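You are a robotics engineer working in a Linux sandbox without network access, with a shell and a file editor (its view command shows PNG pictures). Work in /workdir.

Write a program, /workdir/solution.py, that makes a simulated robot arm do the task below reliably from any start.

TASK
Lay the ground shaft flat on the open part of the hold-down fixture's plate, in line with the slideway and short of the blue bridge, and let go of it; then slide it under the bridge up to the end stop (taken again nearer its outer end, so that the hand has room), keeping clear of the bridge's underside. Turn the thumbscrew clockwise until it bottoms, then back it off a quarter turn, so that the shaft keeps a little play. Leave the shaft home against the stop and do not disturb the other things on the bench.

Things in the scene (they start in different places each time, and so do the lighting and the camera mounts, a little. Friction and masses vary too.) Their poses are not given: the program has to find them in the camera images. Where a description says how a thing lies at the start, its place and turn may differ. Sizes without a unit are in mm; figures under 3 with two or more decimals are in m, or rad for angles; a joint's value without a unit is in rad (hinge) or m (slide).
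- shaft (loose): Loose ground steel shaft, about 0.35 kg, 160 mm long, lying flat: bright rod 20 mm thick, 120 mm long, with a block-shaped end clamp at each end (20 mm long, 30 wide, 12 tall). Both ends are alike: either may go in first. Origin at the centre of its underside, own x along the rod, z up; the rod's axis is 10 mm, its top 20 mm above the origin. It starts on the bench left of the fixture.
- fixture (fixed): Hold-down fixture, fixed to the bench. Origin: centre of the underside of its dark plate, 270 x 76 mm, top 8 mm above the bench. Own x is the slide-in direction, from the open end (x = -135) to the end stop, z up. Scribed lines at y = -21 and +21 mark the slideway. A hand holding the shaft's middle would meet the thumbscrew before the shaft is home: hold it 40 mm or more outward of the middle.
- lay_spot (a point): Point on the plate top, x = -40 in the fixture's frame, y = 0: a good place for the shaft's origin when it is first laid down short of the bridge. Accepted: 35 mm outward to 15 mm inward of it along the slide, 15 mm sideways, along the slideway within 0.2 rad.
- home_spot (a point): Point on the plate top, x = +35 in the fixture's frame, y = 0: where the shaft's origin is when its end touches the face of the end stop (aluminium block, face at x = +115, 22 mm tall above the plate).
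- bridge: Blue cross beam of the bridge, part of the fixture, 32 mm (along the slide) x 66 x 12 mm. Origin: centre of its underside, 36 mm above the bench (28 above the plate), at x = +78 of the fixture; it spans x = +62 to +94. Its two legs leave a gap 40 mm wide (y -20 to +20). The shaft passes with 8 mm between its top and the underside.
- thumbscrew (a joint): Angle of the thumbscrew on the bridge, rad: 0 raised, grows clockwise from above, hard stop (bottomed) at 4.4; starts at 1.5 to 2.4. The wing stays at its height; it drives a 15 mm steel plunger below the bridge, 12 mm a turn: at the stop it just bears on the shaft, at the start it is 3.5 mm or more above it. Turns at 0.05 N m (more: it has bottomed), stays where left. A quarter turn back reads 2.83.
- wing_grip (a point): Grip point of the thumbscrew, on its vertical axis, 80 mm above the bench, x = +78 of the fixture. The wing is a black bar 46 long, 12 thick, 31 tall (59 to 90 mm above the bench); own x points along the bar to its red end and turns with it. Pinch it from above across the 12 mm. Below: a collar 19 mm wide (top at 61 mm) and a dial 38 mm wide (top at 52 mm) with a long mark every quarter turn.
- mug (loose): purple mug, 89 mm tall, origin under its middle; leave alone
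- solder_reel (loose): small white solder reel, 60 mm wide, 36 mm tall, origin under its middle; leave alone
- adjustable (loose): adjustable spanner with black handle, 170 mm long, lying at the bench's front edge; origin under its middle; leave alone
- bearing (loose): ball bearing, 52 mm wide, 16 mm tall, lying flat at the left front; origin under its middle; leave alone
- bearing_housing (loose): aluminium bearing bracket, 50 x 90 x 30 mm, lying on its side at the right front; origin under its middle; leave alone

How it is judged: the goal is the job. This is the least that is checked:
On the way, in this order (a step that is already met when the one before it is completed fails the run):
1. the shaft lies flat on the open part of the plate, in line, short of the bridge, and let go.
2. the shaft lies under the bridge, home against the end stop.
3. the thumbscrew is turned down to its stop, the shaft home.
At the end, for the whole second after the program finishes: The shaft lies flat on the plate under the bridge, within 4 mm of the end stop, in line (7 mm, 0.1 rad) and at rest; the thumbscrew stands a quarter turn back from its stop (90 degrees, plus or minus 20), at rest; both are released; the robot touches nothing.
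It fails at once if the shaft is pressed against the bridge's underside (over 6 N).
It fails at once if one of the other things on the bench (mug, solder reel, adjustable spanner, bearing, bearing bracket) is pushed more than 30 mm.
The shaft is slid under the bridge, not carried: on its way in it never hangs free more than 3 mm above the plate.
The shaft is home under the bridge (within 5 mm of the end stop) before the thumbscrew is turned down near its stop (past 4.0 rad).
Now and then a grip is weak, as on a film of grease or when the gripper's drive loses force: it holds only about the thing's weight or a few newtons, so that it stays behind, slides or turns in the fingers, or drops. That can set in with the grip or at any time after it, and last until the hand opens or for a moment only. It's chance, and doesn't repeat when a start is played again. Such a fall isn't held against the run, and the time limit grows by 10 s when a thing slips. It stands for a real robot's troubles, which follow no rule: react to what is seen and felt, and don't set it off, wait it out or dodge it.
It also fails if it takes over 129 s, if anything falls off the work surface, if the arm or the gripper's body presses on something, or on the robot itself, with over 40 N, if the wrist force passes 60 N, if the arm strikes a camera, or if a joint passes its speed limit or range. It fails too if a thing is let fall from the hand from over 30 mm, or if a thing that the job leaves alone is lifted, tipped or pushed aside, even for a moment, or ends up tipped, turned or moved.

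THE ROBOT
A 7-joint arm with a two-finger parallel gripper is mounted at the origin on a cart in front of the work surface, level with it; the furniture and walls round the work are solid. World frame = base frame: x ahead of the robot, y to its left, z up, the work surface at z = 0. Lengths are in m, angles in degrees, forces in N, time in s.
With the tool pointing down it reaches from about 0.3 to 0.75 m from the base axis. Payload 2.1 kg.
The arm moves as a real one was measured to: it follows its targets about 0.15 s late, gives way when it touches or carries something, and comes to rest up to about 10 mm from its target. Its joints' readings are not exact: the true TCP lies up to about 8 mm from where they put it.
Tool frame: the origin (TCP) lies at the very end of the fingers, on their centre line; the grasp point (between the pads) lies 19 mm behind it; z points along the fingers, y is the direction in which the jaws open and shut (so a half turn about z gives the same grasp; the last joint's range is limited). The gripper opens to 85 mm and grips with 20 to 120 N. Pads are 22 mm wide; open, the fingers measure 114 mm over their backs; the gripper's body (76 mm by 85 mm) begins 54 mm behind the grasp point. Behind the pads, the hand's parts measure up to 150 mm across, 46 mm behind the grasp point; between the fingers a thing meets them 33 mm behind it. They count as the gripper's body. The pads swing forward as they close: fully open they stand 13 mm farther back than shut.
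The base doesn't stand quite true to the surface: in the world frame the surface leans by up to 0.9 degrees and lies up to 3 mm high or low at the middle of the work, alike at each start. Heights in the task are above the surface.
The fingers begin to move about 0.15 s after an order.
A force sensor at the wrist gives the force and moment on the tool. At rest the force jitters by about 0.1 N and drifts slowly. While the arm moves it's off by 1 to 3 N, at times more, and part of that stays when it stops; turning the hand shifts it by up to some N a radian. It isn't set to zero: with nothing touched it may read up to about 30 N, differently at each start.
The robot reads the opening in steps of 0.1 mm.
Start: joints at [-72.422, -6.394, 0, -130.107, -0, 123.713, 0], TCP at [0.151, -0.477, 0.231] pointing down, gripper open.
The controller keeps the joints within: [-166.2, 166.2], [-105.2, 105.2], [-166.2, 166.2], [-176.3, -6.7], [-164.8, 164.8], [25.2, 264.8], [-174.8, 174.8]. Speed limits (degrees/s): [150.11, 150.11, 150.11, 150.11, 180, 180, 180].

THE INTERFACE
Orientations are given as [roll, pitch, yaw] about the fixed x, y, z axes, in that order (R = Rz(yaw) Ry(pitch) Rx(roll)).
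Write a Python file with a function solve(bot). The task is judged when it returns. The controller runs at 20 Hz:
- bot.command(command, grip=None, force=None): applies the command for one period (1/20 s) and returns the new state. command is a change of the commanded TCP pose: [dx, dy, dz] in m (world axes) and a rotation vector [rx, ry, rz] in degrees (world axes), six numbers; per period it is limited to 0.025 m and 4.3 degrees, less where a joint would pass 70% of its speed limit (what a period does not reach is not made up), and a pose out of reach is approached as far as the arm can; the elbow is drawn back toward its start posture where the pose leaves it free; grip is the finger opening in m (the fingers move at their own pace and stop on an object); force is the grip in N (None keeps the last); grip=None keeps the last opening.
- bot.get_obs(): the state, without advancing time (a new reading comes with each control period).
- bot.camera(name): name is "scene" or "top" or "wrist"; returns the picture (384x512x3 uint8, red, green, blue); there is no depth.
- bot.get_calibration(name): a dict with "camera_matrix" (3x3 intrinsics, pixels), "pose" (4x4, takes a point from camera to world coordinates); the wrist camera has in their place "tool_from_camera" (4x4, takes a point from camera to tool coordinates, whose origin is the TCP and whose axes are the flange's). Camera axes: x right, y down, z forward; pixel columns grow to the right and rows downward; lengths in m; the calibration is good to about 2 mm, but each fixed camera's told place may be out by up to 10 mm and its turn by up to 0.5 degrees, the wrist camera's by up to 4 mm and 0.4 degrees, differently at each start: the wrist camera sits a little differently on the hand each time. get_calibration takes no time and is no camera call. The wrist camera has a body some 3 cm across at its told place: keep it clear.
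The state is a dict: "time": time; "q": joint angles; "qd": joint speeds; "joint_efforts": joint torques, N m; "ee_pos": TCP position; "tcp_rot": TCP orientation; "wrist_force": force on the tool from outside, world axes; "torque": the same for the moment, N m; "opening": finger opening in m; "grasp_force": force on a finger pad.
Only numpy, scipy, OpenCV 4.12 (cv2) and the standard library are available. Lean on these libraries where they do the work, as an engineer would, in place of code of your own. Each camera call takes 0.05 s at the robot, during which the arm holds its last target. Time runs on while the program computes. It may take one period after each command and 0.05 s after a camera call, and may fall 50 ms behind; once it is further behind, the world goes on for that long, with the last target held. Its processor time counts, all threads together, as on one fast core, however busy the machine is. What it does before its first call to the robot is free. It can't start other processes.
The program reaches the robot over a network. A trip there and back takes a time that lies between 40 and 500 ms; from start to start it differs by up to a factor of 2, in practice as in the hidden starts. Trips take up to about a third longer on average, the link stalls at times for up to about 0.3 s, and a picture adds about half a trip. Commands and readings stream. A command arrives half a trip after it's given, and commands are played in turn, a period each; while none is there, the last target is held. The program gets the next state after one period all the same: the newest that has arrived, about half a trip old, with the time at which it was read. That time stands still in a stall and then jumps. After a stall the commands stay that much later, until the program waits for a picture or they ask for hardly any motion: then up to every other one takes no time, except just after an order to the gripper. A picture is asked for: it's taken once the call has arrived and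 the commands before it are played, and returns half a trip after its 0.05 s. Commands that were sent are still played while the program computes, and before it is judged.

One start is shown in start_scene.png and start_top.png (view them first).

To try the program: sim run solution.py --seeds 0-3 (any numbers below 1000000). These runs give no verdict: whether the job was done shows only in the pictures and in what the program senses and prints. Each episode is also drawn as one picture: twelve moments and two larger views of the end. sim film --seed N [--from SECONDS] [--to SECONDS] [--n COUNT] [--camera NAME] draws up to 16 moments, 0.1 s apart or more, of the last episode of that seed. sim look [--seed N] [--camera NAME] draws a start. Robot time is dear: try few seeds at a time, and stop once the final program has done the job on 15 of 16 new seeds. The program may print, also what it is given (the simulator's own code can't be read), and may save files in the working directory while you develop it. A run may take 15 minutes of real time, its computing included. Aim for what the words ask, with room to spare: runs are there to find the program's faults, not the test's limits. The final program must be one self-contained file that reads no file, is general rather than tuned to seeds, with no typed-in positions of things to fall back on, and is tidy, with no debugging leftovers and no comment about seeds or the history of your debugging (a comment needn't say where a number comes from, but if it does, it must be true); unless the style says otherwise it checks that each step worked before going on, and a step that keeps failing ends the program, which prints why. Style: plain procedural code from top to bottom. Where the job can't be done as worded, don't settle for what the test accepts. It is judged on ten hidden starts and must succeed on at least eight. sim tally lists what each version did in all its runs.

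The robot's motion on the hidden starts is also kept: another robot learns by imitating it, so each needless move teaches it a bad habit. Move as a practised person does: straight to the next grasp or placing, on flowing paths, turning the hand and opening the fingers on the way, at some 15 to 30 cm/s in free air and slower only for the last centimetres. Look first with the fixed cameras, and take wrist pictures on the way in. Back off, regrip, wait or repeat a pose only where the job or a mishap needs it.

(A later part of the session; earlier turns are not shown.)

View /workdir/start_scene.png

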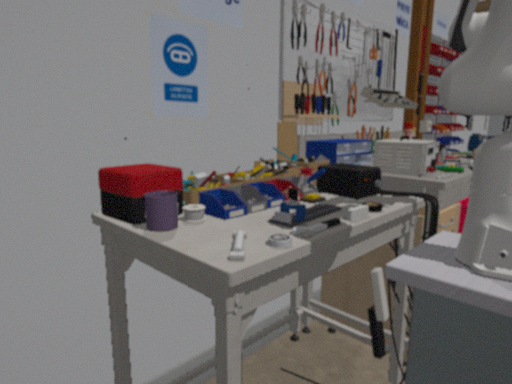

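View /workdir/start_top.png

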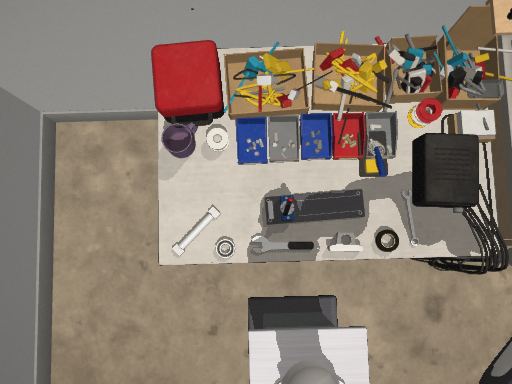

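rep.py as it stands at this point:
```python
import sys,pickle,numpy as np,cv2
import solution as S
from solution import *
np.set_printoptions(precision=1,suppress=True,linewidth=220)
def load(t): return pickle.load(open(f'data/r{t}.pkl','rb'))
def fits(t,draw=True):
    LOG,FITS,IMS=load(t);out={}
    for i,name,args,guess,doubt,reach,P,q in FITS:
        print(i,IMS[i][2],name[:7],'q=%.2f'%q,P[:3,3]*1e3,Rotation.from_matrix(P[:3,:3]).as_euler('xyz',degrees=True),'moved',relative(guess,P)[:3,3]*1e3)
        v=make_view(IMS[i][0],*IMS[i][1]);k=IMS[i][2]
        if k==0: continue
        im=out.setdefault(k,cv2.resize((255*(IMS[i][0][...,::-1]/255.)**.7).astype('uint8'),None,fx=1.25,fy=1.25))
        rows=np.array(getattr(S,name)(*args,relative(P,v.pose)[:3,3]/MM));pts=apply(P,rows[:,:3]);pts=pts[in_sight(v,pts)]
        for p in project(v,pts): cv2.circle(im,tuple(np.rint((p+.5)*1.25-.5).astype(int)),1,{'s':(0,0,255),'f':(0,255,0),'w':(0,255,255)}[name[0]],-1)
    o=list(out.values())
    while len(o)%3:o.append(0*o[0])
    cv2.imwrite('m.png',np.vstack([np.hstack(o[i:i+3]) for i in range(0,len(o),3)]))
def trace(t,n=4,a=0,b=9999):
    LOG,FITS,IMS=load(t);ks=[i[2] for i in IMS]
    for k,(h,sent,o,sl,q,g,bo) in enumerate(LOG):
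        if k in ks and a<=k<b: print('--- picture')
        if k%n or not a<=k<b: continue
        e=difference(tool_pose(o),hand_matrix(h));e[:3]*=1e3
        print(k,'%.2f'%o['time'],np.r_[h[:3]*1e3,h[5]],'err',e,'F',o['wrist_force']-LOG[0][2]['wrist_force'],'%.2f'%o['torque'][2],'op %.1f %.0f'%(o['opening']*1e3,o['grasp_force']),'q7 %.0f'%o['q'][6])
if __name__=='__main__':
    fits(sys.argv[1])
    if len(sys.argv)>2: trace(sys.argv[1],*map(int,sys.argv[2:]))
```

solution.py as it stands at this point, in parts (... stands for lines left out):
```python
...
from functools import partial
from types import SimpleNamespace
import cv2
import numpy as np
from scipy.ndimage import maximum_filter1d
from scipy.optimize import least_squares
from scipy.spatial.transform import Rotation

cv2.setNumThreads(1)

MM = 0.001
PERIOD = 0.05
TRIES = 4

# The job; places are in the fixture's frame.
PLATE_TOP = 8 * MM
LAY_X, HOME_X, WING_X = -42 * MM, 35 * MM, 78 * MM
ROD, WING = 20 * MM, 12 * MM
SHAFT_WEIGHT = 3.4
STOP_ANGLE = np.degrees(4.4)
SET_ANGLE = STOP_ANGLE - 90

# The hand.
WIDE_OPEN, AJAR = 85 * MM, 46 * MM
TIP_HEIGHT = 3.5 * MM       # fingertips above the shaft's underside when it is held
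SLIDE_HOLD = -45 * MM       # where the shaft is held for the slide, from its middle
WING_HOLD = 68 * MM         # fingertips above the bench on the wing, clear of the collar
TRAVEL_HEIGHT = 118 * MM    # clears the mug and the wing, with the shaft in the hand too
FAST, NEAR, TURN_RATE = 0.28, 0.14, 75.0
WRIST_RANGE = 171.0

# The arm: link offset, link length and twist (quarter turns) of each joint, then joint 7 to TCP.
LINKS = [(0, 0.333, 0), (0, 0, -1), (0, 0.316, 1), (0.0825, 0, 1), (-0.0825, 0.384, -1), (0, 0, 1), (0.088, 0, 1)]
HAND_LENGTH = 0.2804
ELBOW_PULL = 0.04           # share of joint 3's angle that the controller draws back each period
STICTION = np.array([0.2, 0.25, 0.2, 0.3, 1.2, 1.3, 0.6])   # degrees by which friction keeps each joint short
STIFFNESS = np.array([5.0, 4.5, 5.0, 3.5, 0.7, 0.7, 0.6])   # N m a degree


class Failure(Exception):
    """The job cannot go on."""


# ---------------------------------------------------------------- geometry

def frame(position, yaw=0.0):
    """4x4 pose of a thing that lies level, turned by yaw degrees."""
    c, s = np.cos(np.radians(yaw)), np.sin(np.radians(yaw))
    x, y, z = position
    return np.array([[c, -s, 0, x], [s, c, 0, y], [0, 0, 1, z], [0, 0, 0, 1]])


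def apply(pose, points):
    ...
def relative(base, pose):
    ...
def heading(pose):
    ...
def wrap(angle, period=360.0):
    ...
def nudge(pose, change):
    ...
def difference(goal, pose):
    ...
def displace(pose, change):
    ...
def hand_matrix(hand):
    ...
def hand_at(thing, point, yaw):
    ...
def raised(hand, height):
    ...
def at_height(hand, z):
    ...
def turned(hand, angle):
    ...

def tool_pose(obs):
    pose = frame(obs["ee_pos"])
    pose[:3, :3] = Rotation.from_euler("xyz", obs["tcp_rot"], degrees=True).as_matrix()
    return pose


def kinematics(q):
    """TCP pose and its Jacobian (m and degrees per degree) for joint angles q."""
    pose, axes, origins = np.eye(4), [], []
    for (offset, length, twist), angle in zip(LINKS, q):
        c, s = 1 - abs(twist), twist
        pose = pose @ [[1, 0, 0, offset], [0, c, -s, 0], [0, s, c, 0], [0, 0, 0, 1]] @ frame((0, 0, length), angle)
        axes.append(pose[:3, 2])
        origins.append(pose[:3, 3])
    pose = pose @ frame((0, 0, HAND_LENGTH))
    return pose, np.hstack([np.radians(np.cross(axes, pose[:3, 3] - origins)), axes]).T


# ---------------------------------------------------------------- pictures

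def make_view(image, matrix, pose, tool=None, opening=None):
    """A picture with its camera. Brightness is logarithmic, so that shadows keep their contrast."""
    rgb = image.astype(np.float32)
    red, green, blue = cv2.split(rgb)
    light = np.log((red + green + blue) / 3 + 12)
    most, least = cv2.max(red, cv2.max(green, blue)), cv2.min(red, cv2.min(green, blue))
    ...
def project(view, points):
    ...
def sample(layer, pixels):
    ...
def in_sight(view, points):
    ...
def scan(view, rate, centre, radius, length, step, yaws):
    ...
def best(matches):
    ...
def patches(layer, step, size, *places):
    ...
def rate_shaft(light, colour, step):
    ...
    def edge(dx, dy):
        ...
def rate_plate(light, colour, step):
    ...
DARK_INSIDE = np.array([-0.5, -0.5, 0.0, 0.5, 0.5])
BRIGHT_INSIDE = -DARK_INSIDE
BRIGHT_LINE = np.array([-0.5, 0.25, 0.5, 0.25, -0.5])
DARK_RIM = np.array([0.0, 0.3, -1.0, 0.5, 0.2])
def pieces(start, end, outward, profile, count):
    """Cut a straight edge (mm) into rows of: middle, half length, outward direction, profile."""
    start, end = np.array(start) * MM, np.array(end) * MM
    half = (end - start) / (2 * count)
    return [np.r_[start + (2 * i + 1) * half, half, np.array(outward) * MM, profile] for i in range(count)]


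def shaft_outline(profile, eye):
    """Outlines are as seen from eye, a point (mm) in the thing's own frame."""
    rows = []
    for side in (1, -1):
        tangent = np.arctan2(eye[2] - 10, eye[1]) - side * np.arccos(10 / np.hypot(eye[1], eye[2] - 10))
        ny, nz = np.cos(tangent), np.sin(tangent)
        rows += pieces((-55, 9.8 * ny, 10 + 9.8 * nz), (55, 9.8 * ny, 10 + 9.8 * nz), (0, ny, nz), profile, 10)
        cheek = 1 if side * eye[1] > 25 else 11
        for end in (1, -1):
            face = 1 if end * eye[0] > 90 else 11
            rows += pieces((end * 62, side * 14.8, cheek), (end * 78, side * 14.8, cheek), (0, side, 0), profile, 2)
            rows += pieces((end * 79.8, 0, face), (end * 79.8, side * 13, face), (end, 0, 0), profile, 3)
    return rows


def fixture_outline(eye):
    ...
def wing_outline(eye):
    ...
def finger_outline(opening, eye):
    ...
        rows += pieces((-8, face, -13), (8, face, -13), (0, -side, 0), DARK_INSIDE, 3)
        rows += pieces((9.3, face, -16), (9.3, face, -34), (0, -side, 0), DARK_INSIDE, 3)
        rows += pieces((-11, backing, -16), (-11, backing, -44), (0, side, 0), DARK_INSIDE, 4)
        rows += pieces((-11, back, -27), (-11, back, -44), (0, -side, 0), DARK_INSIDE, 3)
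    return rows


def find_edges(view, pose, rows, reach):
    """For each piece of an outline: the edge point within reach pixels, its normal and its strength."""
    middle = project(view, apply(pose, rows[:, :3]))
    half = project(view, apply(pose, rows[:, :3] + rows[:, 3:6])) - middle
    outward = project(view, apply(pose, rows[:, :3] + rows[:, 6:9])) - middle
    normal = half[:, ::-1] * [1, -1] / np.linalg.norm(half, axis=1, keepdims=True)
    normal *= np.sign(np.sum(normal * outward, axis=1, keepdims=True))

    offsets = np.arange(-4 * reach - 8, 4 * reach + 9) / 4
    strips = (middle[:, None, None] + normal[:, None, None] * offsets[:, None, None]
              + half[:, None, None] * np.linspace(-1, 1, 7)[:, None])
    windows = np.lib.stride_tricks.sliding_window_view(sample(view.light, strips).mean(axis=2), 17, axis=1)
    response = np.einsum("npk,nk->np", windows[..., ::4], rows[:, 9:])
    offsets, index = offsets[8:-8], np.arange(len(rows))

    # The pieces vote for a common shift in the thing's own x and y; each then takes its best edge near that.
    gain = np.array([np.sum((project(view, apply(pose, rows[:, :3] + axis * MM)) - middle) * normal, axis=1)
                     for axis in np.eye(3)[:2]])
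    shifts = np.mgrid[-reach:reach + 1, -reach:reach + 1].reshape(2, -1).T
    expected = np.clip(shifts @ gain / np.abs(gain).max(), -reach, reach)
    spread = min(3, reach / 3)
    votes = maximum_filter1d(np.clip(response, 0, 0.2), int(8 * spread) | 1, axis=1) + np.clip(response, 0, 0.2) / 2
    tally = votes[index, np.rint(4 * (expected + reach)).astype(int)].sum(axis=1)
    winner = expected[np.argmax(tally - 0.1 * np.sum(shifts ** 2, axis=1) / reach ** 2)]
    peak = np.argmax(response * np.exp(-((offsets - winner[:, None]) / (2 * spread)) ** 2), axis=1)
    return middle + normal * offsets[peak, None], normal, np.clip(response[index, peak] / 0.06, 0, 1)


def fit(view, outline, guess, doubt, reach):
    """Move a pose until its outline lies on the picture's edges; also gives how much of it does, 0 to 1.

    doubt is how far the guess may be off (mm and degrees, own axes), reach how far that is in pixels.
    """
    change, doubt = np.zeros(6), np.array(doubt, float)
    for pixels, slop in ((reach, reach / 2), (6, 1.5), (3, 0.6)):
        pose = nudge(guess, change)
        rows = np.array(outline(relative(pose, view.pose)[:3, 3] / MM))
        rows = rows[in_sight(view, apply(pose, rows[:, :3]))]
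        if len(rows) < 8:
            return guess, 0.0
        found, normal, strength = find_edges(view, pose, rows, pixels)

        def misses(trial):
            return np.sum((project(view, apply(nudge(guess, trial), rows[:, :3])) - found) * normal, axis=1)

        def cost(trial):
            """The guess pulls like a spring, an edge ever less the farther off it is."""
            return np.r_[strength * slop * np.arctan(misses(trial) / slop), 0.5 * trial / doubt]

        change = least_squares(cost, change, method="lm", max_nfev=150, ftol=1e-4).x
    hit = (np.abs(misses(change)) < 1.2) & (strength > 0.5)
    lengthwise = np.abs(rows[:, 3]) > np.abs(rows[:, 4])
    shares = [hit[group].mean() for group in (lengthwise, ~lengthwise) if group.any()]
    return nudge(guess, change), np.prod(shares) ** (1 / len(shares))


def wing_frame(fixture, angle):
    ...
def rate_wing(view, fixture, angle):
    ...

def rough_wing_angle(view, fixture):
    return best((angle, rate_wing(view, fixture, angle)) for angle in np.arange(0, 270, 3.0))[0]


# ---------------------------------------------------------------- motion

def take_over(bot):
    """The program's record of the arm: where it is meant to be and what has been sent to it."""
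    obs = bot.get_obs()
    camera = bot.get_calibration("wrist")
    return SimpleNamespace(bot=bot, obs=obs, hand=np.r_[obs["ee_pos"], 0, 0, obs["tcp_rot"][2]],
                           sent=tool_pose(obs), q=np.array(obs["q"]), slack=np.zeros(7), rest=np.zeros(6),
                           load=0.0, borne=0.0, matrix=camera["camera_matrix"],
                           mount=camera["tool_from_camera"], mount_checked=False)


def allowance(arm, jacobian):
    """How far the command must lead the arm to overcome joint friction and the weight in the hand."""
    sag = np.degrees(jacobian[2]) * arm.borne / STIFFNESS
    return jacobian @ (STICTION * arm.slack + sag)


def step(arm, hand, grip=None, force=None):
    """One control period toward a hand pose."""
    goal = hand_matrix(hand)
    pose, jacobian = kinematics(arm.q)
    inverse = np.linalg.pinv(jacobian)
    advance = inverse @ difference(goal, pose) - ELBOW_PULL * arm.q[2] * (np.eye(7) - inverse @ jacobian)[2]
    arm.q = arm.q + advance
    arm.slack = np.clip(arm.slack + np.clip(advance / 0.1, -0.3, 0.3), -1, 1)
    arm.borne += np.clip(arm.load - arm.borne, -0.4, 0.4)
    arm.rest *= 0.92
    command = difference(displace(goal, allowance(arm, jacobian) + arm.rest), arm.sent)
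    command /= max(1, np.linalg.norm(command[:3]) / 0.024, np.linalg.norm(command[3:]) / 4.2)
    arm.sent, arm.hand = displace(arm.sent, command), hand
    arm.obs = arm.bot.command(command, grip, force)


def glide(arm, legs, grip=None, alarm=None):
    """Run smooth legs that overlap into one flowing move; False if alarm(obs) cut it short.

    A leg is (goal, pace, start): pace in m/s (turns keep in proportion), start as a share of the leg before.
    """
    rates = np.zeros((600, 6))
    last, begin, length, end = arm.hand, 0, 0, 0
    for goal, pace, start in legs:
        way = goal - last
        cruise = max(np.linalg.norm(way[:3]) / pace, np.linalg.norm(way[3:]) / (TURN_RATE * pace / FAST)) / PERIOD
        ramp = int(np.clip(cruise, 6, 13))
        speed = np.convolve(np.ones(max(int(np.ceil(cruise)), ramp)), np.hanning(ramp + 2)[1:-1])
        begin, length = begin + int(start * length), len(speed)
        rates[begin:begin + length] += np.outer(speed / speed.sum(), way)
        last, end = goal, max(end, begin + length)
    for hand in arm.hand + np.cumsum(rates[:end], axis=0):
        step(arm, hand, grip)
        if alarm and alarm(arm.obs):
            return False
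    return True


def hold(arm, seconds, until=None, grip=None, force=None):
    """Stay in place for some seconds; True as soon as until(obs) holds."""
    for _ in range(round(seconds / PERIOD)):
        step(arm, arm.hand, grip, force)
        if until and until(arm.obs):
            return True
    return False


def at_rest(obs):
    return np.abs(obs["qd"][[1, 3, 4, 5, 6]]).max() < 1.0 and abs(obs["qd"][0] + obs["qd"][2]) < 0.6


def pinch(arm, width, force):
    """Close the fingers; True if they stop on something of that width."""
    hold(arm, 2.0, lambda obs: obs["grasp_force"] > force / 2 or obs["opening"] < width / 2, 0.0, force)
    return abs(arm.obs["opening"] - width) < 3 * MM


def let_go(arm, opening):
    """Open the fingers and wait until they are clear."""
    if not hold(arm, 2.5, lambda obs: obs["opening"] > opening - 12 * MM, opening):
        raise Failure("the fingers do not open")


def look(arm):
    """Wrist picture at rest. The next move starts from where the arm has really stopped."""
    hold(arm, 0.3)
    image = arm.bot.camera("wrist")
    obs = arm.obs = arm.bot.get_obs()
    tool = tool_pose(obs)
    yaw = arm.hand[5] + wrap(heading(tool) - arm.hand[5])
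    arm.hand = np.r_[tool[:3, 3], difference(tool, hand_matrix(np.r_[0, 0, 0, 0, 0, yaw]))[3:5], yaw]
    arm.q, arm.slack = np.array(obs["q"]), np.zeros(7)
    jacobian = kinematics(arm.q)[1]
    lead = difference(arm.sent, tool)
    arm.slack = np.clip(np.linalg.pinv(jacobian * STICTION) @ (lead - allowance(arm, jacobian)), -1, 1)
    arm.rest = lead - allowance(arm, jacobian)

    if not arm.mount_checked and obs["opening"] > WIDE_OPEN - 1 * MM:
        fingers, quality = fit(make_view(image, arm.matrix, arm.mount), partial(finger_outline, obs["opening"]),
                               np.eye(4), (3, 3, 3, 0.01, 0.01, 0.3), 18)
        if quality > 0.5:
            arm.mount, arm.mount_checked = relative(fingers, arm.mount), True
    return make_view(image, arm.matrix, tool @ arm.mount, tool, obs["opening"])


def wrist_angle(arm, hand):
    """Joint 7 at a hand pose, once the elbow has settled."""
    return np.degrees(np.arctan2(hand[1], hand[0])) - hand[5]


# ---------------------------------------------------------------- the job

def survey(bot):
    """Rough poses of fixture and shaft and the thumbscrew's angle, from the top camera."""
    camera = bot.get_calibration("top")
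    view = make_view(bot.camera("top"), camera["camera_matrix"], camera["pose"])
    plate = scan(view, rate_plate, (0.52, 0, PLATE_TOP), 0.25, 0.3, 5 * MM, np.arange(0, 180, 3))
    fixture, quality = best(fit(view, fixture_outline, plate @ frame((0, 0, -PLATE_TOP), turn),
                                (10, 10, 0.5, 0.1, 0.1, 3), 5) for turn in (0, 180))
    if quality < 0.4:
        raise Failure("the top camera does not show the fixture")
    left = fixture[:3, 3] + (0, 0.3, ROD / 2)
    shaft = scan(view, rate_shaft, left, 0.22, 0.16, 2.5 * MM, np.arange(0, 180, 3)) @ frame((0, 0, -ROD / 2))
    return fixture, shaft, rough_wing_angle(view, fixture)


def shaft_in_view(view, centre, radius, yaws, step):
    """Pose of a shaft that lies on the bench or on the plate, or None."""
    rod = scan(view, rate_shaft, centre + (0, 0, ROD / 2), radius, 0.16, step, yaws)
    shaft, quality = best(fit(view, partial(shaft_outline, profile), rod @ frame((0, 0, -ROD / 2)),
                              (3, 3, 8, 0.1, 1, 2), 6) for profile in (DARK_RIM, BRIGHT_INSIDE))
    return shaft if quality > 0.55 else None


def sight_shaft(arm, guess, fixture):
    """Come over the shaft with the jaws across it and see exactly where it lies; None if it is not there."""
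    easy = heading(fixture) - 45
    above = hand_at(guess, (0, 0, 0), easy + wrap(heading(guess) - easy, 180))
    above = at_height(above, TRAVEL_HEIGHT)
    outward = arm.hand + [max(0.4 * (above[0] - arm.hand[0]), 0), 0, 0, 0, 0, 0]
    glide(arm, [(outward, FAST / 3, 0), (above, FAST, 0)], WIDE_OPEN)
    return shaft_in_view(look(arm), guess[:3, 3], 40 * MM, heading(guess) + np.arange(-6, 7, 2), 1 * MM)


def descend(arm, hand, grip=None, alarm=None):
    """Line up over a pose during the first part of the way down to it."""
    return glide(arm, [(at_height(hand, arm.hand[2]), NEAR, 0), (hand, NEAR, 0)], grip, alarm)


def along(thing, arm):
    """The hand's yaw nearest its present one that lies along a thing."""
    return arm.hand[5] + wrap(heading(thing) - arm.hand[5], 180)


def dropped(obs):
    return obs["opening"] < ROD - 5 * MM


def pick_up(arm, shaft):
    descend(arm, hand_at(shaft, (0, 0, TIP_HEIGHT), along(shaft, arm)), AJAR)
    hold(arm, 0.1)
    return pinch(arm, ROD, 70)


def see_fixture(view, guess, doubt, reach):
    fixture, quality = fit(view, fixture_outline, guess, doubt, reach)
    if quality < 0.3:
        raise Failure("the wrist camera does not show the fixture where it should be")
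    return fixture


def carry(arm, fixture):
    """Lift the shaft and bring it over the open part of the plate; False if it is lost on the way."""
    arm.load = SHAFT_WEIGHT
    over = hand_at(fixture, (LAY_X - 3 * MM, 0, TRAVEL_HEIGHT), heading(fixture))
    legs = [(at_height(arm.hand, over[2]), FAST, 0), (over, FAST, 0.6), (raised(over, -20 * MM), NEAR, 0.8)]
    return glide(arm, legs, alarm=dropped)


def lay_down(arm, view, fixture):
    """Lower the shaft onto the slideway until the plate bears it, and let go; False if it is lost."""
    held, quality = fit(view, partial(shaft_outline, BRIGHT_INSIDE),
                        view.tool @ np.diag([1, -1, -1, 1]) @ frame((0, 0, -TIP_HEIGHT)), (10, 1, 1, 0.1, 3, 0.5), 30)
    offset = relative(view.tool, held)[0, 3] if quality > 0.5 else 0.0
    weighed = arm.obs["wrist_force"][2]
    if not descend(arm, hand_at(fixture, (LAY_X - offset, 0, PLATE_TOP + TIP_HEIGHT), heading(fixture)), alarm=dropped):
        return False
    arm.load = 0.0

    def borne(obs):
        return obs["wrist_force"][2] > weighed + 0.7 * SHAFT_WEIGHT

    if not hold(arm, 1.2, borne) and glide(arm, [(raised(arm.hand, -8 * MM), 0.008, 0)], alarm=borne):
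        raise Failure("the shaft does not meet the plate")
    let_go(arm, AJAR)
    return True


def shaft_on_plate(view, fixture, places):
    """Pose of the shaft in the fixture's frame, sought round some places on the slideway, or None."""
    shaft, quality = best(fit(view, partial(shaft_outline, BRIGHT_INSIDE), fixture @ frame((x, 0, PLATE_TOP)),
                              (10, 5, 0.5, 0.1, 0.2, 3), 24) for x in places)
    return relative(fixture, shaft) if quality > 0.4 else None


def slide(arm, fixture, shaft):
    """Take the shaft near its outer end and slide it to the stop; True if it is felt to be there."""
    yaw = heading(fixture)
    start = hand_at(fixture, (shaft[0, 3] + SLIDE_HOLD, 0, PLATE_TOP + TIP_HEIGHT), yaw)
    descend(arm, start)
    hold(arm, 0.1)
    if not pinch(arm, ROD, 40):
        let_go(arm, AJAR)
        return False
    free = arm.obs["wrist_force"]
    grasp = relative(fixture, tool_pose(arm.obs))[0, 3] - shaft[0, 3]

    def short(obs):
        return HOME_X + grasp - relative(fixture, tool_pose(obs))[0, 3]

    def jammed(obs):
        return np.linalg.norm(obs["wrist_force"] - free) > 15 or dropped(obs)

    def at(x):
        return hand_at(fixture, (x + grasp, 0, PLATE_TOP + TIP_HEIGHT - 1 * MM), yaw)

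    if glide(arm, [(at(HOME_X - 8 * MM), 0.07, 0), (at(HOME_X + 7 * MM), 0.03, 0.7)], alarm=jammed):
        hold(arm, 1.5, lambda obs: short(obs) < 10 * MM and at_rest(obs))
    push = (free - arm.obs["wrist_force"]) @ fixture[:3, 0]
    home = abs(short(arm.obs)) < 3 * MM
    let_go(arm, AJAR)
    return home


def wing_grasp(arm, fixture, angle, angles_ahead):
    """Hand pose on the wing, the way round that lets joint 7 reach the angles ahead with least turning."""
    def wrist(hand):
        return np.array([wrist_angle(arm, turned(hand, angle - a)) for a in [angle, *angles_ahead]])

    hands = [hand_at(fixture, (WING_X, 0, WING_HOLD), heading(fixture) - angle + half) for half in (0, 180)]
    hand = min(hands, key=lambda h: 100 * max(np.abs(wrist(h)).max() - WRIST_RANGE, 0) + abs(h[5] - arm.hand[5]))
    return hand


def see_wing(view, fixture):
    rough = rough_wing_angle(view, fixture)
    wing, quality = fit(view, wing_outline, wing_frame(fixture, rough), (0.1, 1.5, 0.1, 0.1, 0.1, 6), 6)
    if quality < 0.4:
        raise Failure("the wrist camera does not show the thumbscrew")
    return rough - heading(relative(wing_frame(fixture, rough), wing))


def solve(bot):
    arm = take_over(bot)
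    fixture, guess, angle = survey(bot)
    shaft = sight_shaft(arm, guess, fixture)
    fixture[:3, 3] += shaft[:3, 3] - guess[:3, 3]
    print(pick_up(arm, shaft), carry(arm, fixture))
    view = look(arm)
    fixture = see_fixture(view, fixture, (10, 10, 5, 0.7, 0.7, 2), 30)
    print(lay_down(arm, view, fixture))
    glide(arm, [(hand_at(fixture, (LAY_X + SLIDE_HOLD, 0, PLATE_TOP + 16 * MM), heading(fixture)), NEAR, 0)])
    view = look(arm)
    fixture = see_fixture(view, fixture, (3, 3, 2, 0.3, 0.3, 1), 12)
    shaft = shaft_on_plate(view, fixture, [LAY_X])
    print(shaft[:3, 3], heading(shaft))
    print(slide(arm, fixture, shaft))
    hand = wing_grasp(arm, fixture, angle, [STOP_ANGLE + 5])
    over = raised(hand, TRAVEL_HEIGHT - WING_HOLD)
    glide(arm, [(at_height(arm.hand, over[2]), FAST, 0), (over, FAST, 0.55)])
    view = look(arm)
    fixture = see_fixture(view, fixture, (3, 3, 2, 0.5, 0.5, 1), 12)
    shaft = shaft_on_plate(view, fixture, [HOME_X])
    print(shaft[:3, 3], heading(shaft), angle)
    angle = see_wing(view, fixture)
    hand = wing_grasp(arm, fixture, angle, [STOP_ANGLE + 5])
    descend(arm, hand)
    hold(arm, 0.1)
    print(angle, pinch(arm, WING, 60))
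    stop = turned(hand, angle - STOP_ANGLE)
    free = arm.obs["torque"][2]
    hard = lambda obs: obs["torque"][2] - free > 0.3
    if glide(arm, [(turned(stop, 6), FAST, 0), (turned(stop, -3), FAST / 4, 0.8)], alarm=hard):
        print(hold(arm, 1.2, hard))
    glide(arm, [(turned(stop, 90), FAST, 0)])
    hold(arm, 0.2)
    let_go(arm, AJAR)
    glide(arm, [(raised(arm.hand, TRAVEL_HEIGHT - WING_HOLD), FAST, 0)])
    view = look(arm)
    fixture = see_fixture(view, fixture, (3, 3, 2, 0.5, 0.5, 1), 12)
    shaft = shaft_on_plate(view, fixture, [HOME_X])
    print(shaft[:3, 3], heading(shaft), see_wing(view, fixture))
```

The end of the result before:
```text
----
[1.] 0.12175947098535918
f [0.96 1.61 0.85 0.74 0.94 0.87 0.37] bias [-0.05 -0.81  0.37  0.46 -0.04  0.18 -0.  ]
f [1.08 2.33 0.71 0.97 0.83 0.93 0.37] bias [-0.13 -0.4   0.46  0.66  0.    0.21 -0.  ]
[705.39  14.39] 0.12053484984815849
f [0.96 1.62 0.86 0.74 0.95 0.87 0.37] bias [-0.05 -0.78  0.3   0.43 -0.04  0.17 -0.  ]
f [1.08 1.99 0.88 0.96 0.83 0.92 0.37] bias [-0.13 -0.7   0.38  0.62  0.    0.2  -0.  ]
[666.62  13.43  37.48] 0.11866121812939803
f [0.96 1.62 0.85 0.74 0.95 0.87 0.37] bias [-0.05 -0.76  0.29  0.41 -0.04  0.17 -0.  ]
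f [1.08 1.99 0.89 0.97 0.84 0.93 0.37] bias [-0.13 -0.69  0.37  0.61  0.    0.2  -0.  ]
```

```bash
cd /workdir; python3 - <<'E'
s=open('solution.py').read()
def rep(a,b,new):
    global s
    i=s.index(a);j=s.index(b,i) if b else len(s);s=s[:i]+new+s[j:]
rep('# The job; places','class Failure','''# The job; places are in the fixture's frame.
PLATE_TOP = 8 * MM
LAY_X, HOME_X, WING_X = -42 * MM, 35 * MM, 78 * MM
ROD, WING = 20 * MM, 12 * MM
SHAFT_WEIGHT = 3.4
STOP_ANGLE = np.degrees(4.4)
SET_ANGLE = STOP_ANGLE - 90

# The hand.
WIDE_OPEN, AJAR = 85 * MM, 46 * MM
SHAFT_GRIP, WING_GRIP = 40, 60
TIP_HEIGHT = 3 * MM         # fingertips above the shaft's underside when it is held
SLIDE_HOLD = -44 * MM       # where the shaft is held for the slide, from its middle
WING_HOLD = 69 * MM         # fingertips above the bench on the wing, clear of the collar
TRAVEL_HEIGHT = 118 * MM    # clears the mug and the wing, with the shaft in the hand too
FAST, NEAR = 0.28, 0.14     # m/s
TURN_RATE = 75.0            # degrees/s at the fast pace
WRIST_RANGE = 171.0

# The arm: offset, length and twist (quarter turns) of each link, and flange to TCP.
LINKS = [(0, 0.333, 0), (0, 0, -1), (0, 0.316, 1), (0.0825, 0, 1), (-0.0825, 0.384, -1), (0, 0, 1), (0.088, 0.107, 1)]
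HAND_LENGTH = 0.1734
# How it follows, in SI units: springs at the joints and at the flange pull it against joint friction.
JOINT_SPRINGS = np.diag([40, 30, 50, 25, 35, 25, 10])
FLANGE_SPRINGS = np.diag([750, 750, 750, 15, 15, 15])
FRICTION = np.array([0.95, 1.65, 0.85, 0.78, 0.88, 0.85, 0.36])
TORQUE_BIAS = np.array([-0.05, -0.7, 0.3, 0.45, 0, 0.18, 0])
ELBOW_PULL = 0.04           # share of joint 3's angle that the controller draws back each period
TO_DEGREES = np.array([1, 1, 1, *np.degrees([1, 1, 1])])


''')
rep('def kinematics','# ------','''def kinematics(q):
    """For joint angles q: TCP pose, its Jacobian, and the TCP's give per N m at each joint (m and degrees)."""
    pose, axes, origins = np.eye(4), [], []
    for (offset, length, twist), angle in zip(LINKS, q):
        c, s = 1 - abs(twist), twist
        pose = pose @ [[1, 0, 0, offset], [0, c, -s, 0], [0, s, c, 0], [0, 0, 0, 1]] @ frame((0, 0, length), angle)
        axes.append(pose[:3, 2])
        origins.append(pose[:3, 3])
    tcp = pose @ frame((0, 0, HAND_LENGTH))
    at_flange, at_tcp = (np.hstack([np.cross(axes, point[:3, 3] - origins), axes]).T for point in (pose, tcp))
    stiffness = JOINT_SPRINGS + at_flange.T @ FLANGE_SPRINGS @ at_flange
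    return tcp, at_tcp, TO_DEGREES[:, None] * at_tcp @ np.linalg.inv(stiffness)


''')
rep('def shaft_outline','def find_edges','''# An outline is a few groups of pieces, as seen from eye, a point (mm) in the thing's own frame.

def shaft_outline(profile, ends, eye):
    """Rod, and sides and ends of the clamps; ends names the clamps in view (-1 the outer, 1 the inner)."""
    inset = 0.2 if profile is DARK_RIM else 0.4
    radius, width, length = 10 - inset, 15 - inset, 80 - inset
    rod, cheeks, faces = [], [], []
    for side in (1, -1):
        tangent = np.arctan2(eye[2] - 10, eye[1]) - side * np.arccos(10 / np.hypot(eye[1], eye[2] - 10))
        outward = np.array([0, np.cos(tangent), np.sin(tangent)])
        limb = [0, 0, 10] + radius * outward
        rod += pieces(limb + (-55, 0, 0), limb + (55 if 1 in ends else 10, 0, 0), outward, profile, 10)
        for end in ends:
            z = 1 if side * eye[1] > 25 else 11
            cheeks += pieces((end * 62, side * width, z), (end * 78, side * width, z), (0, side, 0), profile, 3)
            z = 1 if end * eye[0] > 90 else 11
            faces += pieces((end * length, 0, z), (end * length, side * 13, z), (end, 0, 0), profile, 3)
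    return rod, cheeks, faces


def fixture_outline(eye):
    """Scribed lines and the plate's sides; the plate's ends, the end stop and the dial."""
    lengthwise, crosswise = [], []
    for side in (1, -1):
        lengthwise += pieces((-115, side * 21, 8), (45, side * 21, 8), (0, side, 0), BRIGHT_LINE, 16)
        z = 0 if side * eye[1] > 38 else 8
        lengthwise += pieces((-130, side * 38, z), (130, side * 38, z), (0, side, 0), DARK_INSIDE, 13)
        z = 0 if side * eye[0] > 135 else 8
        crosswise += pieces((side * 135, -34, z), (side * 135, 34, z), (side, 0, 0), DARK_INSIDE, 8)
        z = 8 if eye[0] < 115 else 30
        crosswise += pieces((115, side * 17, z), (115, side * 24, z), (-1, 0, 0), BRIGHT_INSIDE, 2)
    for angle in np.radians(np.arange(11, 360, 22.5)):
        radial, tangent = np.array([np.cos(angle), np.sin(angle), 0]), np.array([-np.sin(angle), np.cos(angle), 0])
        rim = [78, 0, 51] + 19 * radial
        crosswise += pieces(rim - 2 * tangent, rim + 2 * tangent, radial, BRIGHT_INSIDE, 1)
    return lengthwise, crosswise


def wing_outline(eye):
    """The long sides of the black bar; the origin is on its axis at bench level."""
    sides = []
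    for side in (1, -1):
        z = 60 if side * eye[1] > 6 else 88
        sides.append(pieces((-18, side * 6, z), (14, side * 6, z), (0, side, 0), DARK_INSIDE, 8))
    return sides


def finger_outline(opening, eye):
    """Edges of the wide open finger pads and of their grey backing, in the tool frame."""
    tips, flanks = [], []
    for side in (1, -1):
        face, backing, back = side * (opening / MM / 2 + np.array([-0.3, 2, 7]))
        tips += pieces((-11, backing, -13), (-11, back - side, -13), (0, 0, 1), DARK_INSIDE, 3)
        tips += pieces((-8, face, -13), (8, face, -13), (0, -side, 0), DARK_INSIDE, 3)
        flanks += pieces((9.3, face, -16), (9.3, face, -34), (0, -side, 0), DARK_INSIDE, 3)
        flanks += pieces((-11, backing, -16), (-11, backing, -44), (0, side, 0), DARK_INSIDE, 4)
        flanks += pieces((-11, back, -27), (-11, back, -44), (0, -side, 0), DARK_INSIDE, 3)
    return tips, flanks


''')
s=s.replace('''        rows = np.array(outline(relative(pose, view.pose)[:3, 3] / MM))
        rows = rows[in_sight(view, apply(pose, rows[:, :3]))]
''','''        groups = outline(relative(pose, view.pose)[:3, 3] / MM)
        rows, labels = np.vstack(groups), np.repeat(range(len(groups)), [len(group) for group in groups])
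        seen = in_sight(view, apply(pose, rows[:, :3]))
        rows, labels = rows[seen], labels[seen]
''')
rep('    lengthwise = np.abs(rows','    return nudge(guess, change), np','''    shares = [hit[labels == label].mean() if label in labels else 0.3 for label in range(len(groups))]
''')
rep('def take_over','def glide','''def take_over(bot):
    """The program's record of the arm.

    hand is where it is meant to be and sent where it has been ordered to; slack (-1 to 1) tells which
    way friction holds each joint back; borne follows load, the weight in the hand.
    """
    obs = bot.get_obs()
    camera = bot.get_calibration("wrist")
    return SimpleNamespace(bot=bot, obs=obs, hand=np.r_[obs["ee_pos"], 0, 0, obs["tcp_rot"][2]],
                           sent=tool_pose(obs), q=np.array(obs["q"]), slack=-TORQUE_BIAS / FRICTION,
                           load=0.0, borne=0.0, matrix=camera["camera_matrix"],
                           mount=camera["tool_from_camera"], mount_checked=False)


def lead(arm, jacobian, give):
    """How far the order must be ahead of the arm to overcome friction and the weight in the hand."""
    return give @ (FRICTION * arm.slack + TORQUE_BIAS + jacobian[2] * arm.borne)


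def step(arm, hand, grip=None, force=None):
    """One control period toward a hand pose."""
    goal = hand_matrix(hand)
    pose, jacobian, give = kinematics(arm.q)
    inverse = np.linalg.pinv(jacobian)
    advance = np.degrees(inverse @ (difference(goal, pose) / TO_DEGREES))
    advance -= ELBOW_PULL * arm.q[2] * (np.eye(7) - inverse @ jacobian)[2]
    arm.q = arm.q + advance
    arm.slack = np.clip(arm.slack + np.clip(advance / 0.08, -0.3, 0.3), -1, 1)
    arm.borne += np.clip(arm.load - arm.borne, -0.4, 0.4)
    command = difference(displace(goal, lead(arm, jacobian, give)), arm.sent)
    command /= max(1, np.linalg.norm(command[:3]) / 0.024, np.linalg.norm(command[3:]) / 4.2)
    arm.sent, arm.hand = displace(arm.sent, command), hand
    arm.obs = arm.bot.command(command, grip, force)


def take_bearings(arm):
    """Make the record agree with where the arm has really come to rest in free air."""
    tool = tool_pose(arm.obs)
    yaw = arm.hand[5] + wrap(heading(tool) - arm.hand[5])
    arm.hand = np.r_[tool[:3, 3], difference(tool, hand_matrix(np.r_[0, 0, 0, 0, 0, yaw]))[3:5], yaw]
    arm.q = np.array(arm.obs["q"])
    _, jacobian, give = kinematics(arm.q)
    surplus = difference(arm.sent, tool) - lead(arm, jacobian, give)
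    arm.slack = np.clip(arm.slack + np.linalg.pinv(give * FRICTION) @ surplus, -1, 1)
    arm.sent = displace(tool, lead(arm, jacobian, give))


''')
rep('def hold(',None,'''def hold(arm, seconds, until=None, grip=None, force=None):
    """Stay in place for some seconds; True as soon as until(obs) holds."""
    for _ in range(round(seconds / PERIOD)):
        step(arm, arm.hand, grip, force)
        if until and until(arm.obs):
            return True
    return False


def descend(arm, hand, grip=None, alarm=None):
    """Line up over a pose on the way down to it; False if the hand meets something or alarm(obs) holds."""
    free = arm.obs["wrist_force"]
    aside = np.linalg.norm(hand[:2] - arm.hand[:2]) > 30 * MM or abs(hand[5] - arm.hand[5]) > 12
    legs = [(at_height(hand, arm.hand[2]), FAST if aside else NEAR, 0), (hand, NEAR, 0.7 if aside else 0)]
    return glide(arm, legs, grip,
                 lambda obs: np.linalg.norm(obs["wrist_force"] - free) > 14 or (alarm and alarm(obs)))


def rise_to(arm, hand, grip=None):
    """Go straight up to the height of a pose and on to it."""
    glide(arm, [(at_height(arm.hand, hand[2]), FAST, 0), (hand, FAST, 0.55)], grip)


def pinch(arm, width, force):
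    """Close the fingers; True if they stop on something of that width."""
    hold(arm, 0.15)
    hold(arm, 2.0, lambda obs: obs["grasp_force"] > force / 2 or obs["opening"] < width / 2, 0.0, force)
    return -5 * MM < arm.obs["opening"] - width < 3 * MM


def let_go(arm, opening=AJAR):
    """Open the fingers and wait until they are clear."""
    arm.load = 0.0
    if not hold(arm, 3.0, lambda obs: obs["opening"] > opening - 12 * MM, opening):
        raise Failure("the fingers do not open")


def look(arm):
    """Wrist picture at rest. The first with wide open fingers also shows how the camera sits on the hand."""
    hold(arm, 0.35)
    image = arm.bot.camera("wrist")
    arm.obs = arm.bot.get_obs()
    take_bearings(arm)
    tool, opening = tool_pose(arm.obs), arm.obs["opening"]
    if not arm.mount_checked and opening > WIDE_OPEN - 1 * MM:
        fingers, quality = fit(make_view(image, arm.matrix, arm.mount), partial(finger_outline, opening),
                               np.eye(4), (3, 3, 3, 0.01, 0.01, 0.2), 18)
        if quality > 0.6:
            arm.mount, arm.mount_checked = relative(fingers, arm.mount), True
    return make_view(image, arm.matrix, tool @ arm.mount, tool, opening)


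def wrist_excess(hand):
    """Degrees of yaw by which a hand pose lies beyond the range of joint 7."""
    angle = hand[5] - np.degrees(np.arctan2(hand[1], hand[0]))
    return angle - np.clip(angle, -WRIST_RANGE, WRIST_RANGE)


# ---------------------------------------------------------------- finding things

def survey(bot):
    """Rough poses of fixture and shaft and the thumbscrew's angle, from the top camera."""
    camera = bot.get_calibration("top")
    view = make_view(bot.camera("top"), camera["camera_matrix"], camera["pose"])
    plate = scan(view, rate_plate, (0.52, 0, PLATE_TOP), 0.25, 0.3, 5 * MM, np.arange(0, 180, 3))
    fixture, quality = best(fit(view, fixture_outline, plate @ frame((0, 0, -PLATE_TOP), turn),
                                (10, 10, 0.5, 0.1, 0.1, 3), 5) for turn in (0, 180))
    if quality < 0.5:
        raise Failure("the top camera does not show the fixture")
    left = fixture[:3, 3] + (0, 0.3, ROD / 2)
    shaft = scan(view, rate_shaft, left, 0.22, 0.16, 2.5 * MM, np.arange(0, 180, 3)) @ frame((0, 0, -ROD / 2))
    return fixture, shaft, rough_wing_angle(view, fixture)


def see_loose_shaft(view, centre, radius, yaws, step):
    """Pose of the shaft within radius of centre, or None."""
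    rod = scan(view, rate_shaft, centre + (0, 0, ROD / 2), radius, 0.16, step, yaws)
    shaft, quality = best(fit(view, partial(shaft_outline, profile, (1, -1)), rod @ frame((0, 0, -ROD / 2)),
                              (3, 3, 8, 0.1, 1, 2), 8) for profile in (DARK_RIM, BRIGHT_INSIDE))
    return shaft if quality > 0.55 else None


def see_fixture(view, guess, shift):
    """The fixture's pose, from a guess that is within about shift mm."""
    fixture, quality = fit(view, fixture_outline, guess, (shift, shift, shift / 2, 0.3, 0.3, shift / 4), 3 * shift)
    if quality < 0.35:
        raise Failure("the wrist camera does not show the fixture where it should be")
    return fixture


def see_shaft_on_plate(view, fixture, places):
    """Pose of the shaft in the fixture's frame, sought round some places on the slideway, or None."""
    shaft, quality = best(fit(view, partial(shaft_outline, BRIGHT_INSIDE, (-1,)), fixture @ frame((x, 0, PLATE_TOP)),
                              (10, 5, 0.5, 0.1, 0.2, 3), 27) for x in places)
    return relative(fixture, shaft) if quality > 0.6 else None


def see_wing(view, fixture):
    """The thumbscrew's angle."""
    rough = rough_wing_angle(view, fixture)
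    wing, quality = fit(view, wing_outline, wing_frame(fixture, rough), (0.1, 1.5, 0.1, 0.1, 0.1, 6), 6)
    if quality < 0.3:
        raise Failure("the wrist camera does not show the thumbscrew")
    return rough - heading(relative(wing_frame(fixture, rough), wing))


def find_shaft(arm, fixture, guess):
    """Come over the shaft with the jaws across it and see exactly where it lies."""
    for _ in range(TRIES):
        handy = heading(fixture) - 45
        above = at_height(hand_at(guess, (0, 0, 0), handy + wrap(heading(guess) - handy, 180)), TRAVEL_HEIGHT)
        if arm.hand[2] < TRAVEL_HEIGHT - 10 * MM:
            rise_to(arm, above, WIDE_OPEN)
        else:
            outward = arm.hand + [max(0.4 * (above[0] - arm.hand[0]), 0), 0, 0, 0, 0, 0]
            glide(arm, [(outward, FAST / 3, 0), (above, FAST, 0)], WIDE_OPEN)
        view = look(arm)
        shaft = see_loose_shaft(view, guess[:3, 3], 40 * MM, heading(guess) + np.arange(-6, 7, 2), 1 * MM)
        if shaft is not None:
            return shaft
        shaft = see_loose_shaft(view, guess[:3, 3], 0.12, np.arange(0, 180, 3), 1.5 * MM)
        if shaft is None:
            glide(arm, [(raised(above, 0.15), FAST, 0)])
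            shaft = see_loose_shaft(look(arm), guess[:3, 3], 0.22, np.arange(0, 180, 3), 2 * MM)
        if shaft is None:
            break
        guess = shaft
    raise Failure("the shaft cannot be found")


# ---------------------------------------------------------------- laying the shaft on the plate

def dropped(obs):
    return obs["opening"] < ROD - 7 * MM


def pick_up(arm, shaft):
    """Grip the rod's middle; True if it is between the fingers."""
    yaw = arm.hand[5] + wrap(heading(shaft) - arm.hand[5], 180)
    return descend(arm, hand_at(shaft, (0, 0, TIP_HEIGHT), yaw), AJAR) and pinch(arm, ROD, SHAFT_GRIP)


def carry(arm, fixture):
    """Lift the shaft and bring it over the open part of the plate; False if it is lost on the way."""
    arm.load = SHAFT_WEIGHT
    over = hand_at(fixture, (LAY_X - 3 * MM, 0, TRAVEL_HEIGHT), heading(fixture))
    legs = [(at_height(arm.hand, over[2]), FAST, 0), (over, FAST, 0.65), (raised(over, -20 * MM), NEAR, 0.8)]
    return glide(arm, legs, alarm=dropped)


def lower(arm, view, fixture):
    """Lower the shaft onto the slideway until the plate bears it; False if it is lost."""
    in_hand = view.tool @ np.diag([1, -1, -1, 1]) @ frame((0, 0, -TIP_HEIGHT))
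    held, quality = fit(view, partial(shaft_outline, BRIGHT_INSIDE, (-1,)), in_hand, (10, 1, 2, 0.1, 2, 0.5), 30)
    offset = relative(in_hand, held)[0, 3] if quality > 0.5 else 0.0
    laden = arm.obs["wrist_force"][2]

    def settled(obs):
        return obs["wrist_force"][2] > laden + 0.7 * SHAFT_WEIGHT or dropped(obs)

    if descend(arm, hand_at(fixture, (LAY_X - offset, 0, PLATE_TOP + TIP_HEIGHT), heading(fixture)), alarm=dropped):
        arm.load = 0.0
        if not hold(arm, 1.3, lambda obs: obs["ee_pos"][2] < arm.hand[2] + 6 * MM and settled(obs)):
            if glide(arm, [(raised(arm.hand, -10 * MM), 0.008, 0)], alarm=settled):
                raise Failure("the shaft does not meet the plate")
    return not dropped(arm.obs)


def lies_short_of_bridge(shaft):
    x, y = shaft[:2, 3]
    return -65 * MM < x < -28 * MM and abs(y) < 10 * MM and abs(heading(shaft)) < 7


def lay_shaft(arm, fixture, guess):
    """Lay the shaft on the slideway and let go; gives the fixture's pose and the shaft's in its frame."""
    shaft = find_shaft(arm, fixture, guess)
    top_camera_error = shaft[:3, 3] - guess[:3, 3]
    if np.linalg.norm(top_camera_error) < 50 * MM:
        fixture = frame(top_camera_error) @ fixture
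    for _ in range(TRIES):
        if pick_up(arm, shaft) and carry(arm, fixture):
            view = look(arm)
            fixture = see_fixture(view, fixture, 12)
            if not dropped(arm.obs) and lower(arm, view, fixture):
                let_go(arm)
                outward = hand_at(fixture, (LAY_X + SLIDE_HOLD, 0, PLATE_TOP + 15 * MM), heading(fixture))
                glide(arm, [(outward, NEAR, 0)])
                view = look(arm)
                fixture = see_fixture(view, fixture, 4)
                laid = see_shaft_on_plate(view, fixture, [LAY_X])
                if laid is not None and lies_short_of_bridge(laid):
                    return fixture, laid
                print("the shaft does not lie right on the plate; taking it again")
                shaft = find_shaft(arm, fixture, fixture @ frame((LAY_X, 0, PLATE_TOP)))
                continue
        print("the shaft is not in the hand; taking it again")
        lost = tool_pose(arm.obs)
        let_go(arm)
        shaft = find_shaft(arm, fixture, frame((*lost[:2, 3], fixture[2, 3]), heading(lost)))
    raise Failure("the shaft could not be laid on the plate")


# ---------------------------------------------------------------- sliding it home

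def push_in(arm, fixture, shaft):
    """Take the shaft near its outer end and slide it to the stop; True if the hand is held up there."""
    def on_slideway(x, press):
        return hand_at(fixture, (x, 0, PLATE_TOP + TIP_HEIGHT - press), heading(fixture))

    def hand_x(obs):
        return relative(fixture, tool_pose(obs))[0, 3]

    if not (descend(arm, on_slideway(shaft[0, 3] + SLIDE_HOLD, 0), AJAR) and pinch(arm, ROD, SHAFT_GRIP)):
        return False
    free, home = arm.obs["wrist_force"], hand_x(arm.obs) + HOME_X - shaft[0, 3]

    def trouble(obs):
        return np.linalg.norm(obs["wrist_force"] - free) > 12 or dropped(obs)

    def arrived(obs):
        return hand_x(obs) > home - 6 * MM and np.abs(kinematics(obs["q"])[1][:3] @ np.radians(obs["qd"])).max() < 2 * MM

    legs = [(on_slideway(home + 8 * MM, 1 * MM), 0.06, 0)]
    if hand_x(arm.obs) < home - 20 * MM:
        legs = [(on_slideway(home - 6 * MM, 1 * MM), 0.06, 0), (legs[0][0], 0.03, 0.7)]
    if glide(arm, legs, alarm=trouble):
        hold(arm, 1.5, arrived)
    else:
        back = on_slideway(min(hand_x(arm.obs), home) + 4 * MM, 0)
        glide(arm, [(back, NEAR, 0)])
    return abs(hand_x(arm.obs) - home) < 3.5 * MM


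def is_home(shaft):
    return shaft is not None and shaft[0, 3] > HOME_X - 2.5 * MM and abs(shaft[1, 3]) < 6 * MM and abs(heading(shaft)) < 5


def slide_home(arm, fixture, shaft, angle):
    """Slide the shaft to the stop and go on over the thumbscrew; gives the fixture and the view from there."""
    places = np.arange(-55, 46, 20) * MM
    for _ in range(TRIES):
        felt = is_home(shaft) or push_in(arm, fixture, shaft)
        let_go(arm)
        if felt:
            over = raised(wing_grasp(arm, fixture, angle, STOP_ANGLE + 6)[0], TRAVEL_HEIGHT - WING_HOLD)
            rise_to(arm, turned(over, max(heading(fixture) - 100 - over[5], 0)))
            view = look(arm)
            fixture = see_fixture(view, fixture, 4)
            if is_home(see_shaft_on_plate(view, fixture, places[-2:])):
                return fixture, view
        print("the shaft is not seen to be home; looking at the slideway")
        rise_to(arm, hand_at(fixture, (-50 * MM, 0, max(arm.hand[2], 60 * MM)), heading(fixture)))
        view = look(arm)
        fixture = see_fixture(view, fixture, 4)
        shaft = see_shaft_on_plate(view, fixture, places)
        if shaft is None:
            raise Failure("the shaft is no longer on the slideway")
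    raise Failure("the shaft could not be slid home")


# ---------------------------------------------------------------- the thumbscrew

def wing_grasp(arm, fixture, angle, goal):
    """Hand pose for the wing at angle, the way round that joint 7 can turn to goal; and its yaw at angle 0."""
    def on_wing(zero, turn):
        return hand_at(fixture, (WING_X, 0, WING_HOLD), zero - turn)

    def effort(zero):
        start, end = on_wing(zero, angle), on_wing(zero, goal)
        return 100 * abs(wrist_excess(start)) + 500 * abs(wrist_excess(end)) + abs(start[5] - arm.hand[5])

    zero = min(heading(fixture), heading(fixture) + 180, key=effort)
    hand = on_wing(zero, angle)
    return turned(hand, -wrist_excess(hand)), zero


def wing_slips(obs):
    return abs(obs["opening"] - WING) > 4 * MM


def screw_down(arm, zero):
    """Turn the gripped wing clockwise; True once it is felt to bottom."""
    def hand(angle):
        return turned(arm.hand, zero - angle - arm.hand[5])

    def left(obs):
        return wrap(obs["tcp_rot"][2] - (zero - STOP_ANGLE))

    running = [arm.obs["torque"][2]]

    def trouble(obs):
        if left(obs) > 4:
            running.append(obs["torque"][2])
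        return wing_slips(obs) or obs["torque"][2] - running[0] > 1.2

    def hard(obs):
        return trouble(obs) or obs["torque"][2] - np.median(running[-5:]) > 0.3

    if glide(arm, [(hand(STOP_ANGLE - 6), FAST, 0), (hand(STOP_ANGLE + 3), FAST / 4, 0.8)], alarm=trouble):
        if not hold(arm, 1.3, hard):
            glide(arm, [(hand(STOP_ANGLE + 10), FAST / 15, 0)], alarm=hard)
    return abs(left(arm.obs)) < 8 and arm.obs["torque"][2] - np.median(running[-5:]) > 0.3


def set_thumbscrew(arm, fixture, view):
    """Bottom the thumbscrew and back it off a quarter turn; the hand ends above it."""
    bottomed, angle = False, see_wing(view, fixture)
    for _ in range(TRIES):
        hand, zero = wing_grasp(arm, fixture, angle, SET_ANGLE if bottomed else STOP_ANGLE + 6)
        if descend(arm, hand, AJAR) and pinch(arm, WING, WING_GRIP):
            bottomed = bottomed or screw_down(arm, zero)
            if bottomed and glide(arm, [(turned(hand, zero - SET_ANGLE - hand[5]), FAST, 0)], alarm=wing_slips):
                hold(arm, 0.2)
        let_go(arm, 56 * MM)
        glide(arm, [(at_height(arm.hand, hand[2] + TRAVEL_HEIGHT - WING_HOLD), FAST, 0)])
        view = look(arm)
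        fixture = see_fixture(view, fixture, 4)
        angle = see_wing(view, fixture)
        if bottomed and abs(angle - SET_ANGLE) < 8:
            return angle
        print("the thumbscrew is not set; taking it again")
    raise Failure("the thumbscrew could not be set")


def solve(bot):
    arm = take_over(bot)
    try:
        fixture, shaft, angle = survey(bot)
        fixture, shaft = lay_shaft(arm, fixture, shaft)
        fixture, view = slide_home(arm, fixture, shaft, angle)
        angle = set_thumbscrew(arm, fixture, view)
        print(f"done: the shaft is home and the thumbscrew stands {STOP_ANGLE - angle:.0f} degrees back from its stop")
    except Failure as failure:
        print(f"stopped: {failure}")
''')
open('solution.py','w').write(s)
s=open('rep.py').read()
s=s.replace("rows=np.array(getattr(S,name)(*args","rows=np.vstack(getattr(S,name)(*args")
s=s.replace("if __name__","""def rests(t):
    LOG,FITS,IMS=load(t);pg=None
    # errors in the tool frame when the fingers first feel something / let go
    for k in range(1,len(LOG)):
        a,b=LOG[k-1][2],LOG[k][2]
        if (a['grasp_force']>5)!=(b['grasp_force']>5):
            o=LOG[k-4][2] if b['grasp_force']>5 else a;H=hand_matrix(LOG[k-1][0]);e=difference(relative(H,tool_pose(o)),np.eye(4));e[:3]*=1e3
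            print('grip' if b['grasp_force']>5 else 'free',k,'%.1f'%b['time'],'err(tool)',e,'dF',o['wrist_force']-LOG[min(k+6,len(LOG)-1)][2]['wrist_force'],'op %.1f'%(LOG[k-1 if b['grasp_force']<5 else k+3][2]['opening']*1e3))
if __name__""").replace("    fits(sys.argv[1])","    fits(sys.argv[1]);rests(sys.argv[1])")
open('rep.py','w').write(s)
s=open('wrap.py').read()
s=s.replace('''def solve(bot):
    try: _solve(bot)
''','''_st=set_thumbscrew
TOUCH=True
def set_thumbscrew(arm,fixture,view):
    r=_st(arm,fixture,view)
    if TOUCH:
        rise_to(arm,hand_at(fixture,(-.09,0,.118),heading(fixture)));glide(arm,[(hand_at(fixture,(-.09,0,.025),heading(fixture)),NEAR,0)],0.0)
        v=look(arm);F,q=fit(v,fixture_outline,fixture,(4,4,3,.3,.3,1),12);f0=arm.obs['wrist_force'][2]
        glide(arm,[(hand_at(F,(-.09,0,.0),heading(F)),.006,0)],alarm=lambda o:o['wrist_force'][2]>f0+3);hold(arm,.5)
        print('touch: tip over plate mm',relative(F,tool_pose(arm.obs))[2,3]*1e3-8,q,arm.obs['wrist_force'][2]-f0)
    return r
def solve(bot):
    try: _solve(bot)
''')
open('wrap.py','w').write(s)
E
cat solution.py wrap.py > dev.py; sim run dev.py --seeds 1-2
```

```text
seed 1: ran (17.64 s, 0.35 s of it while the program computed)
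  peaks (forces smoothed over 0.04 s; joint_speed as a share of its limit): {'wrist_N': 7.22, 'joint_speed': 0.53}
  printed:
    stopped: the shaft does not meet the plate
    tag 42177
seed 2: ran (42.19 s, 0.59 s of it while the program computed)
  peaks (forces smoothed over 0.04 s; joint_speed as a share of its limit): {'wrist_N': 11.12, 'joint_speed': 0.5}
  printed:
    touch: tip over plate mm 3.4314264283711786 1.0 5.009594430663741
    done: the shaft is home and the thumbscrew stands 89 degrees back from its stop
    tag 40873
seed 1 drawn, picture: /workdir/pics/film_6_1.png
seed 2 drawn, picture: /workdir/pics/film_6_2.png
2 run
```

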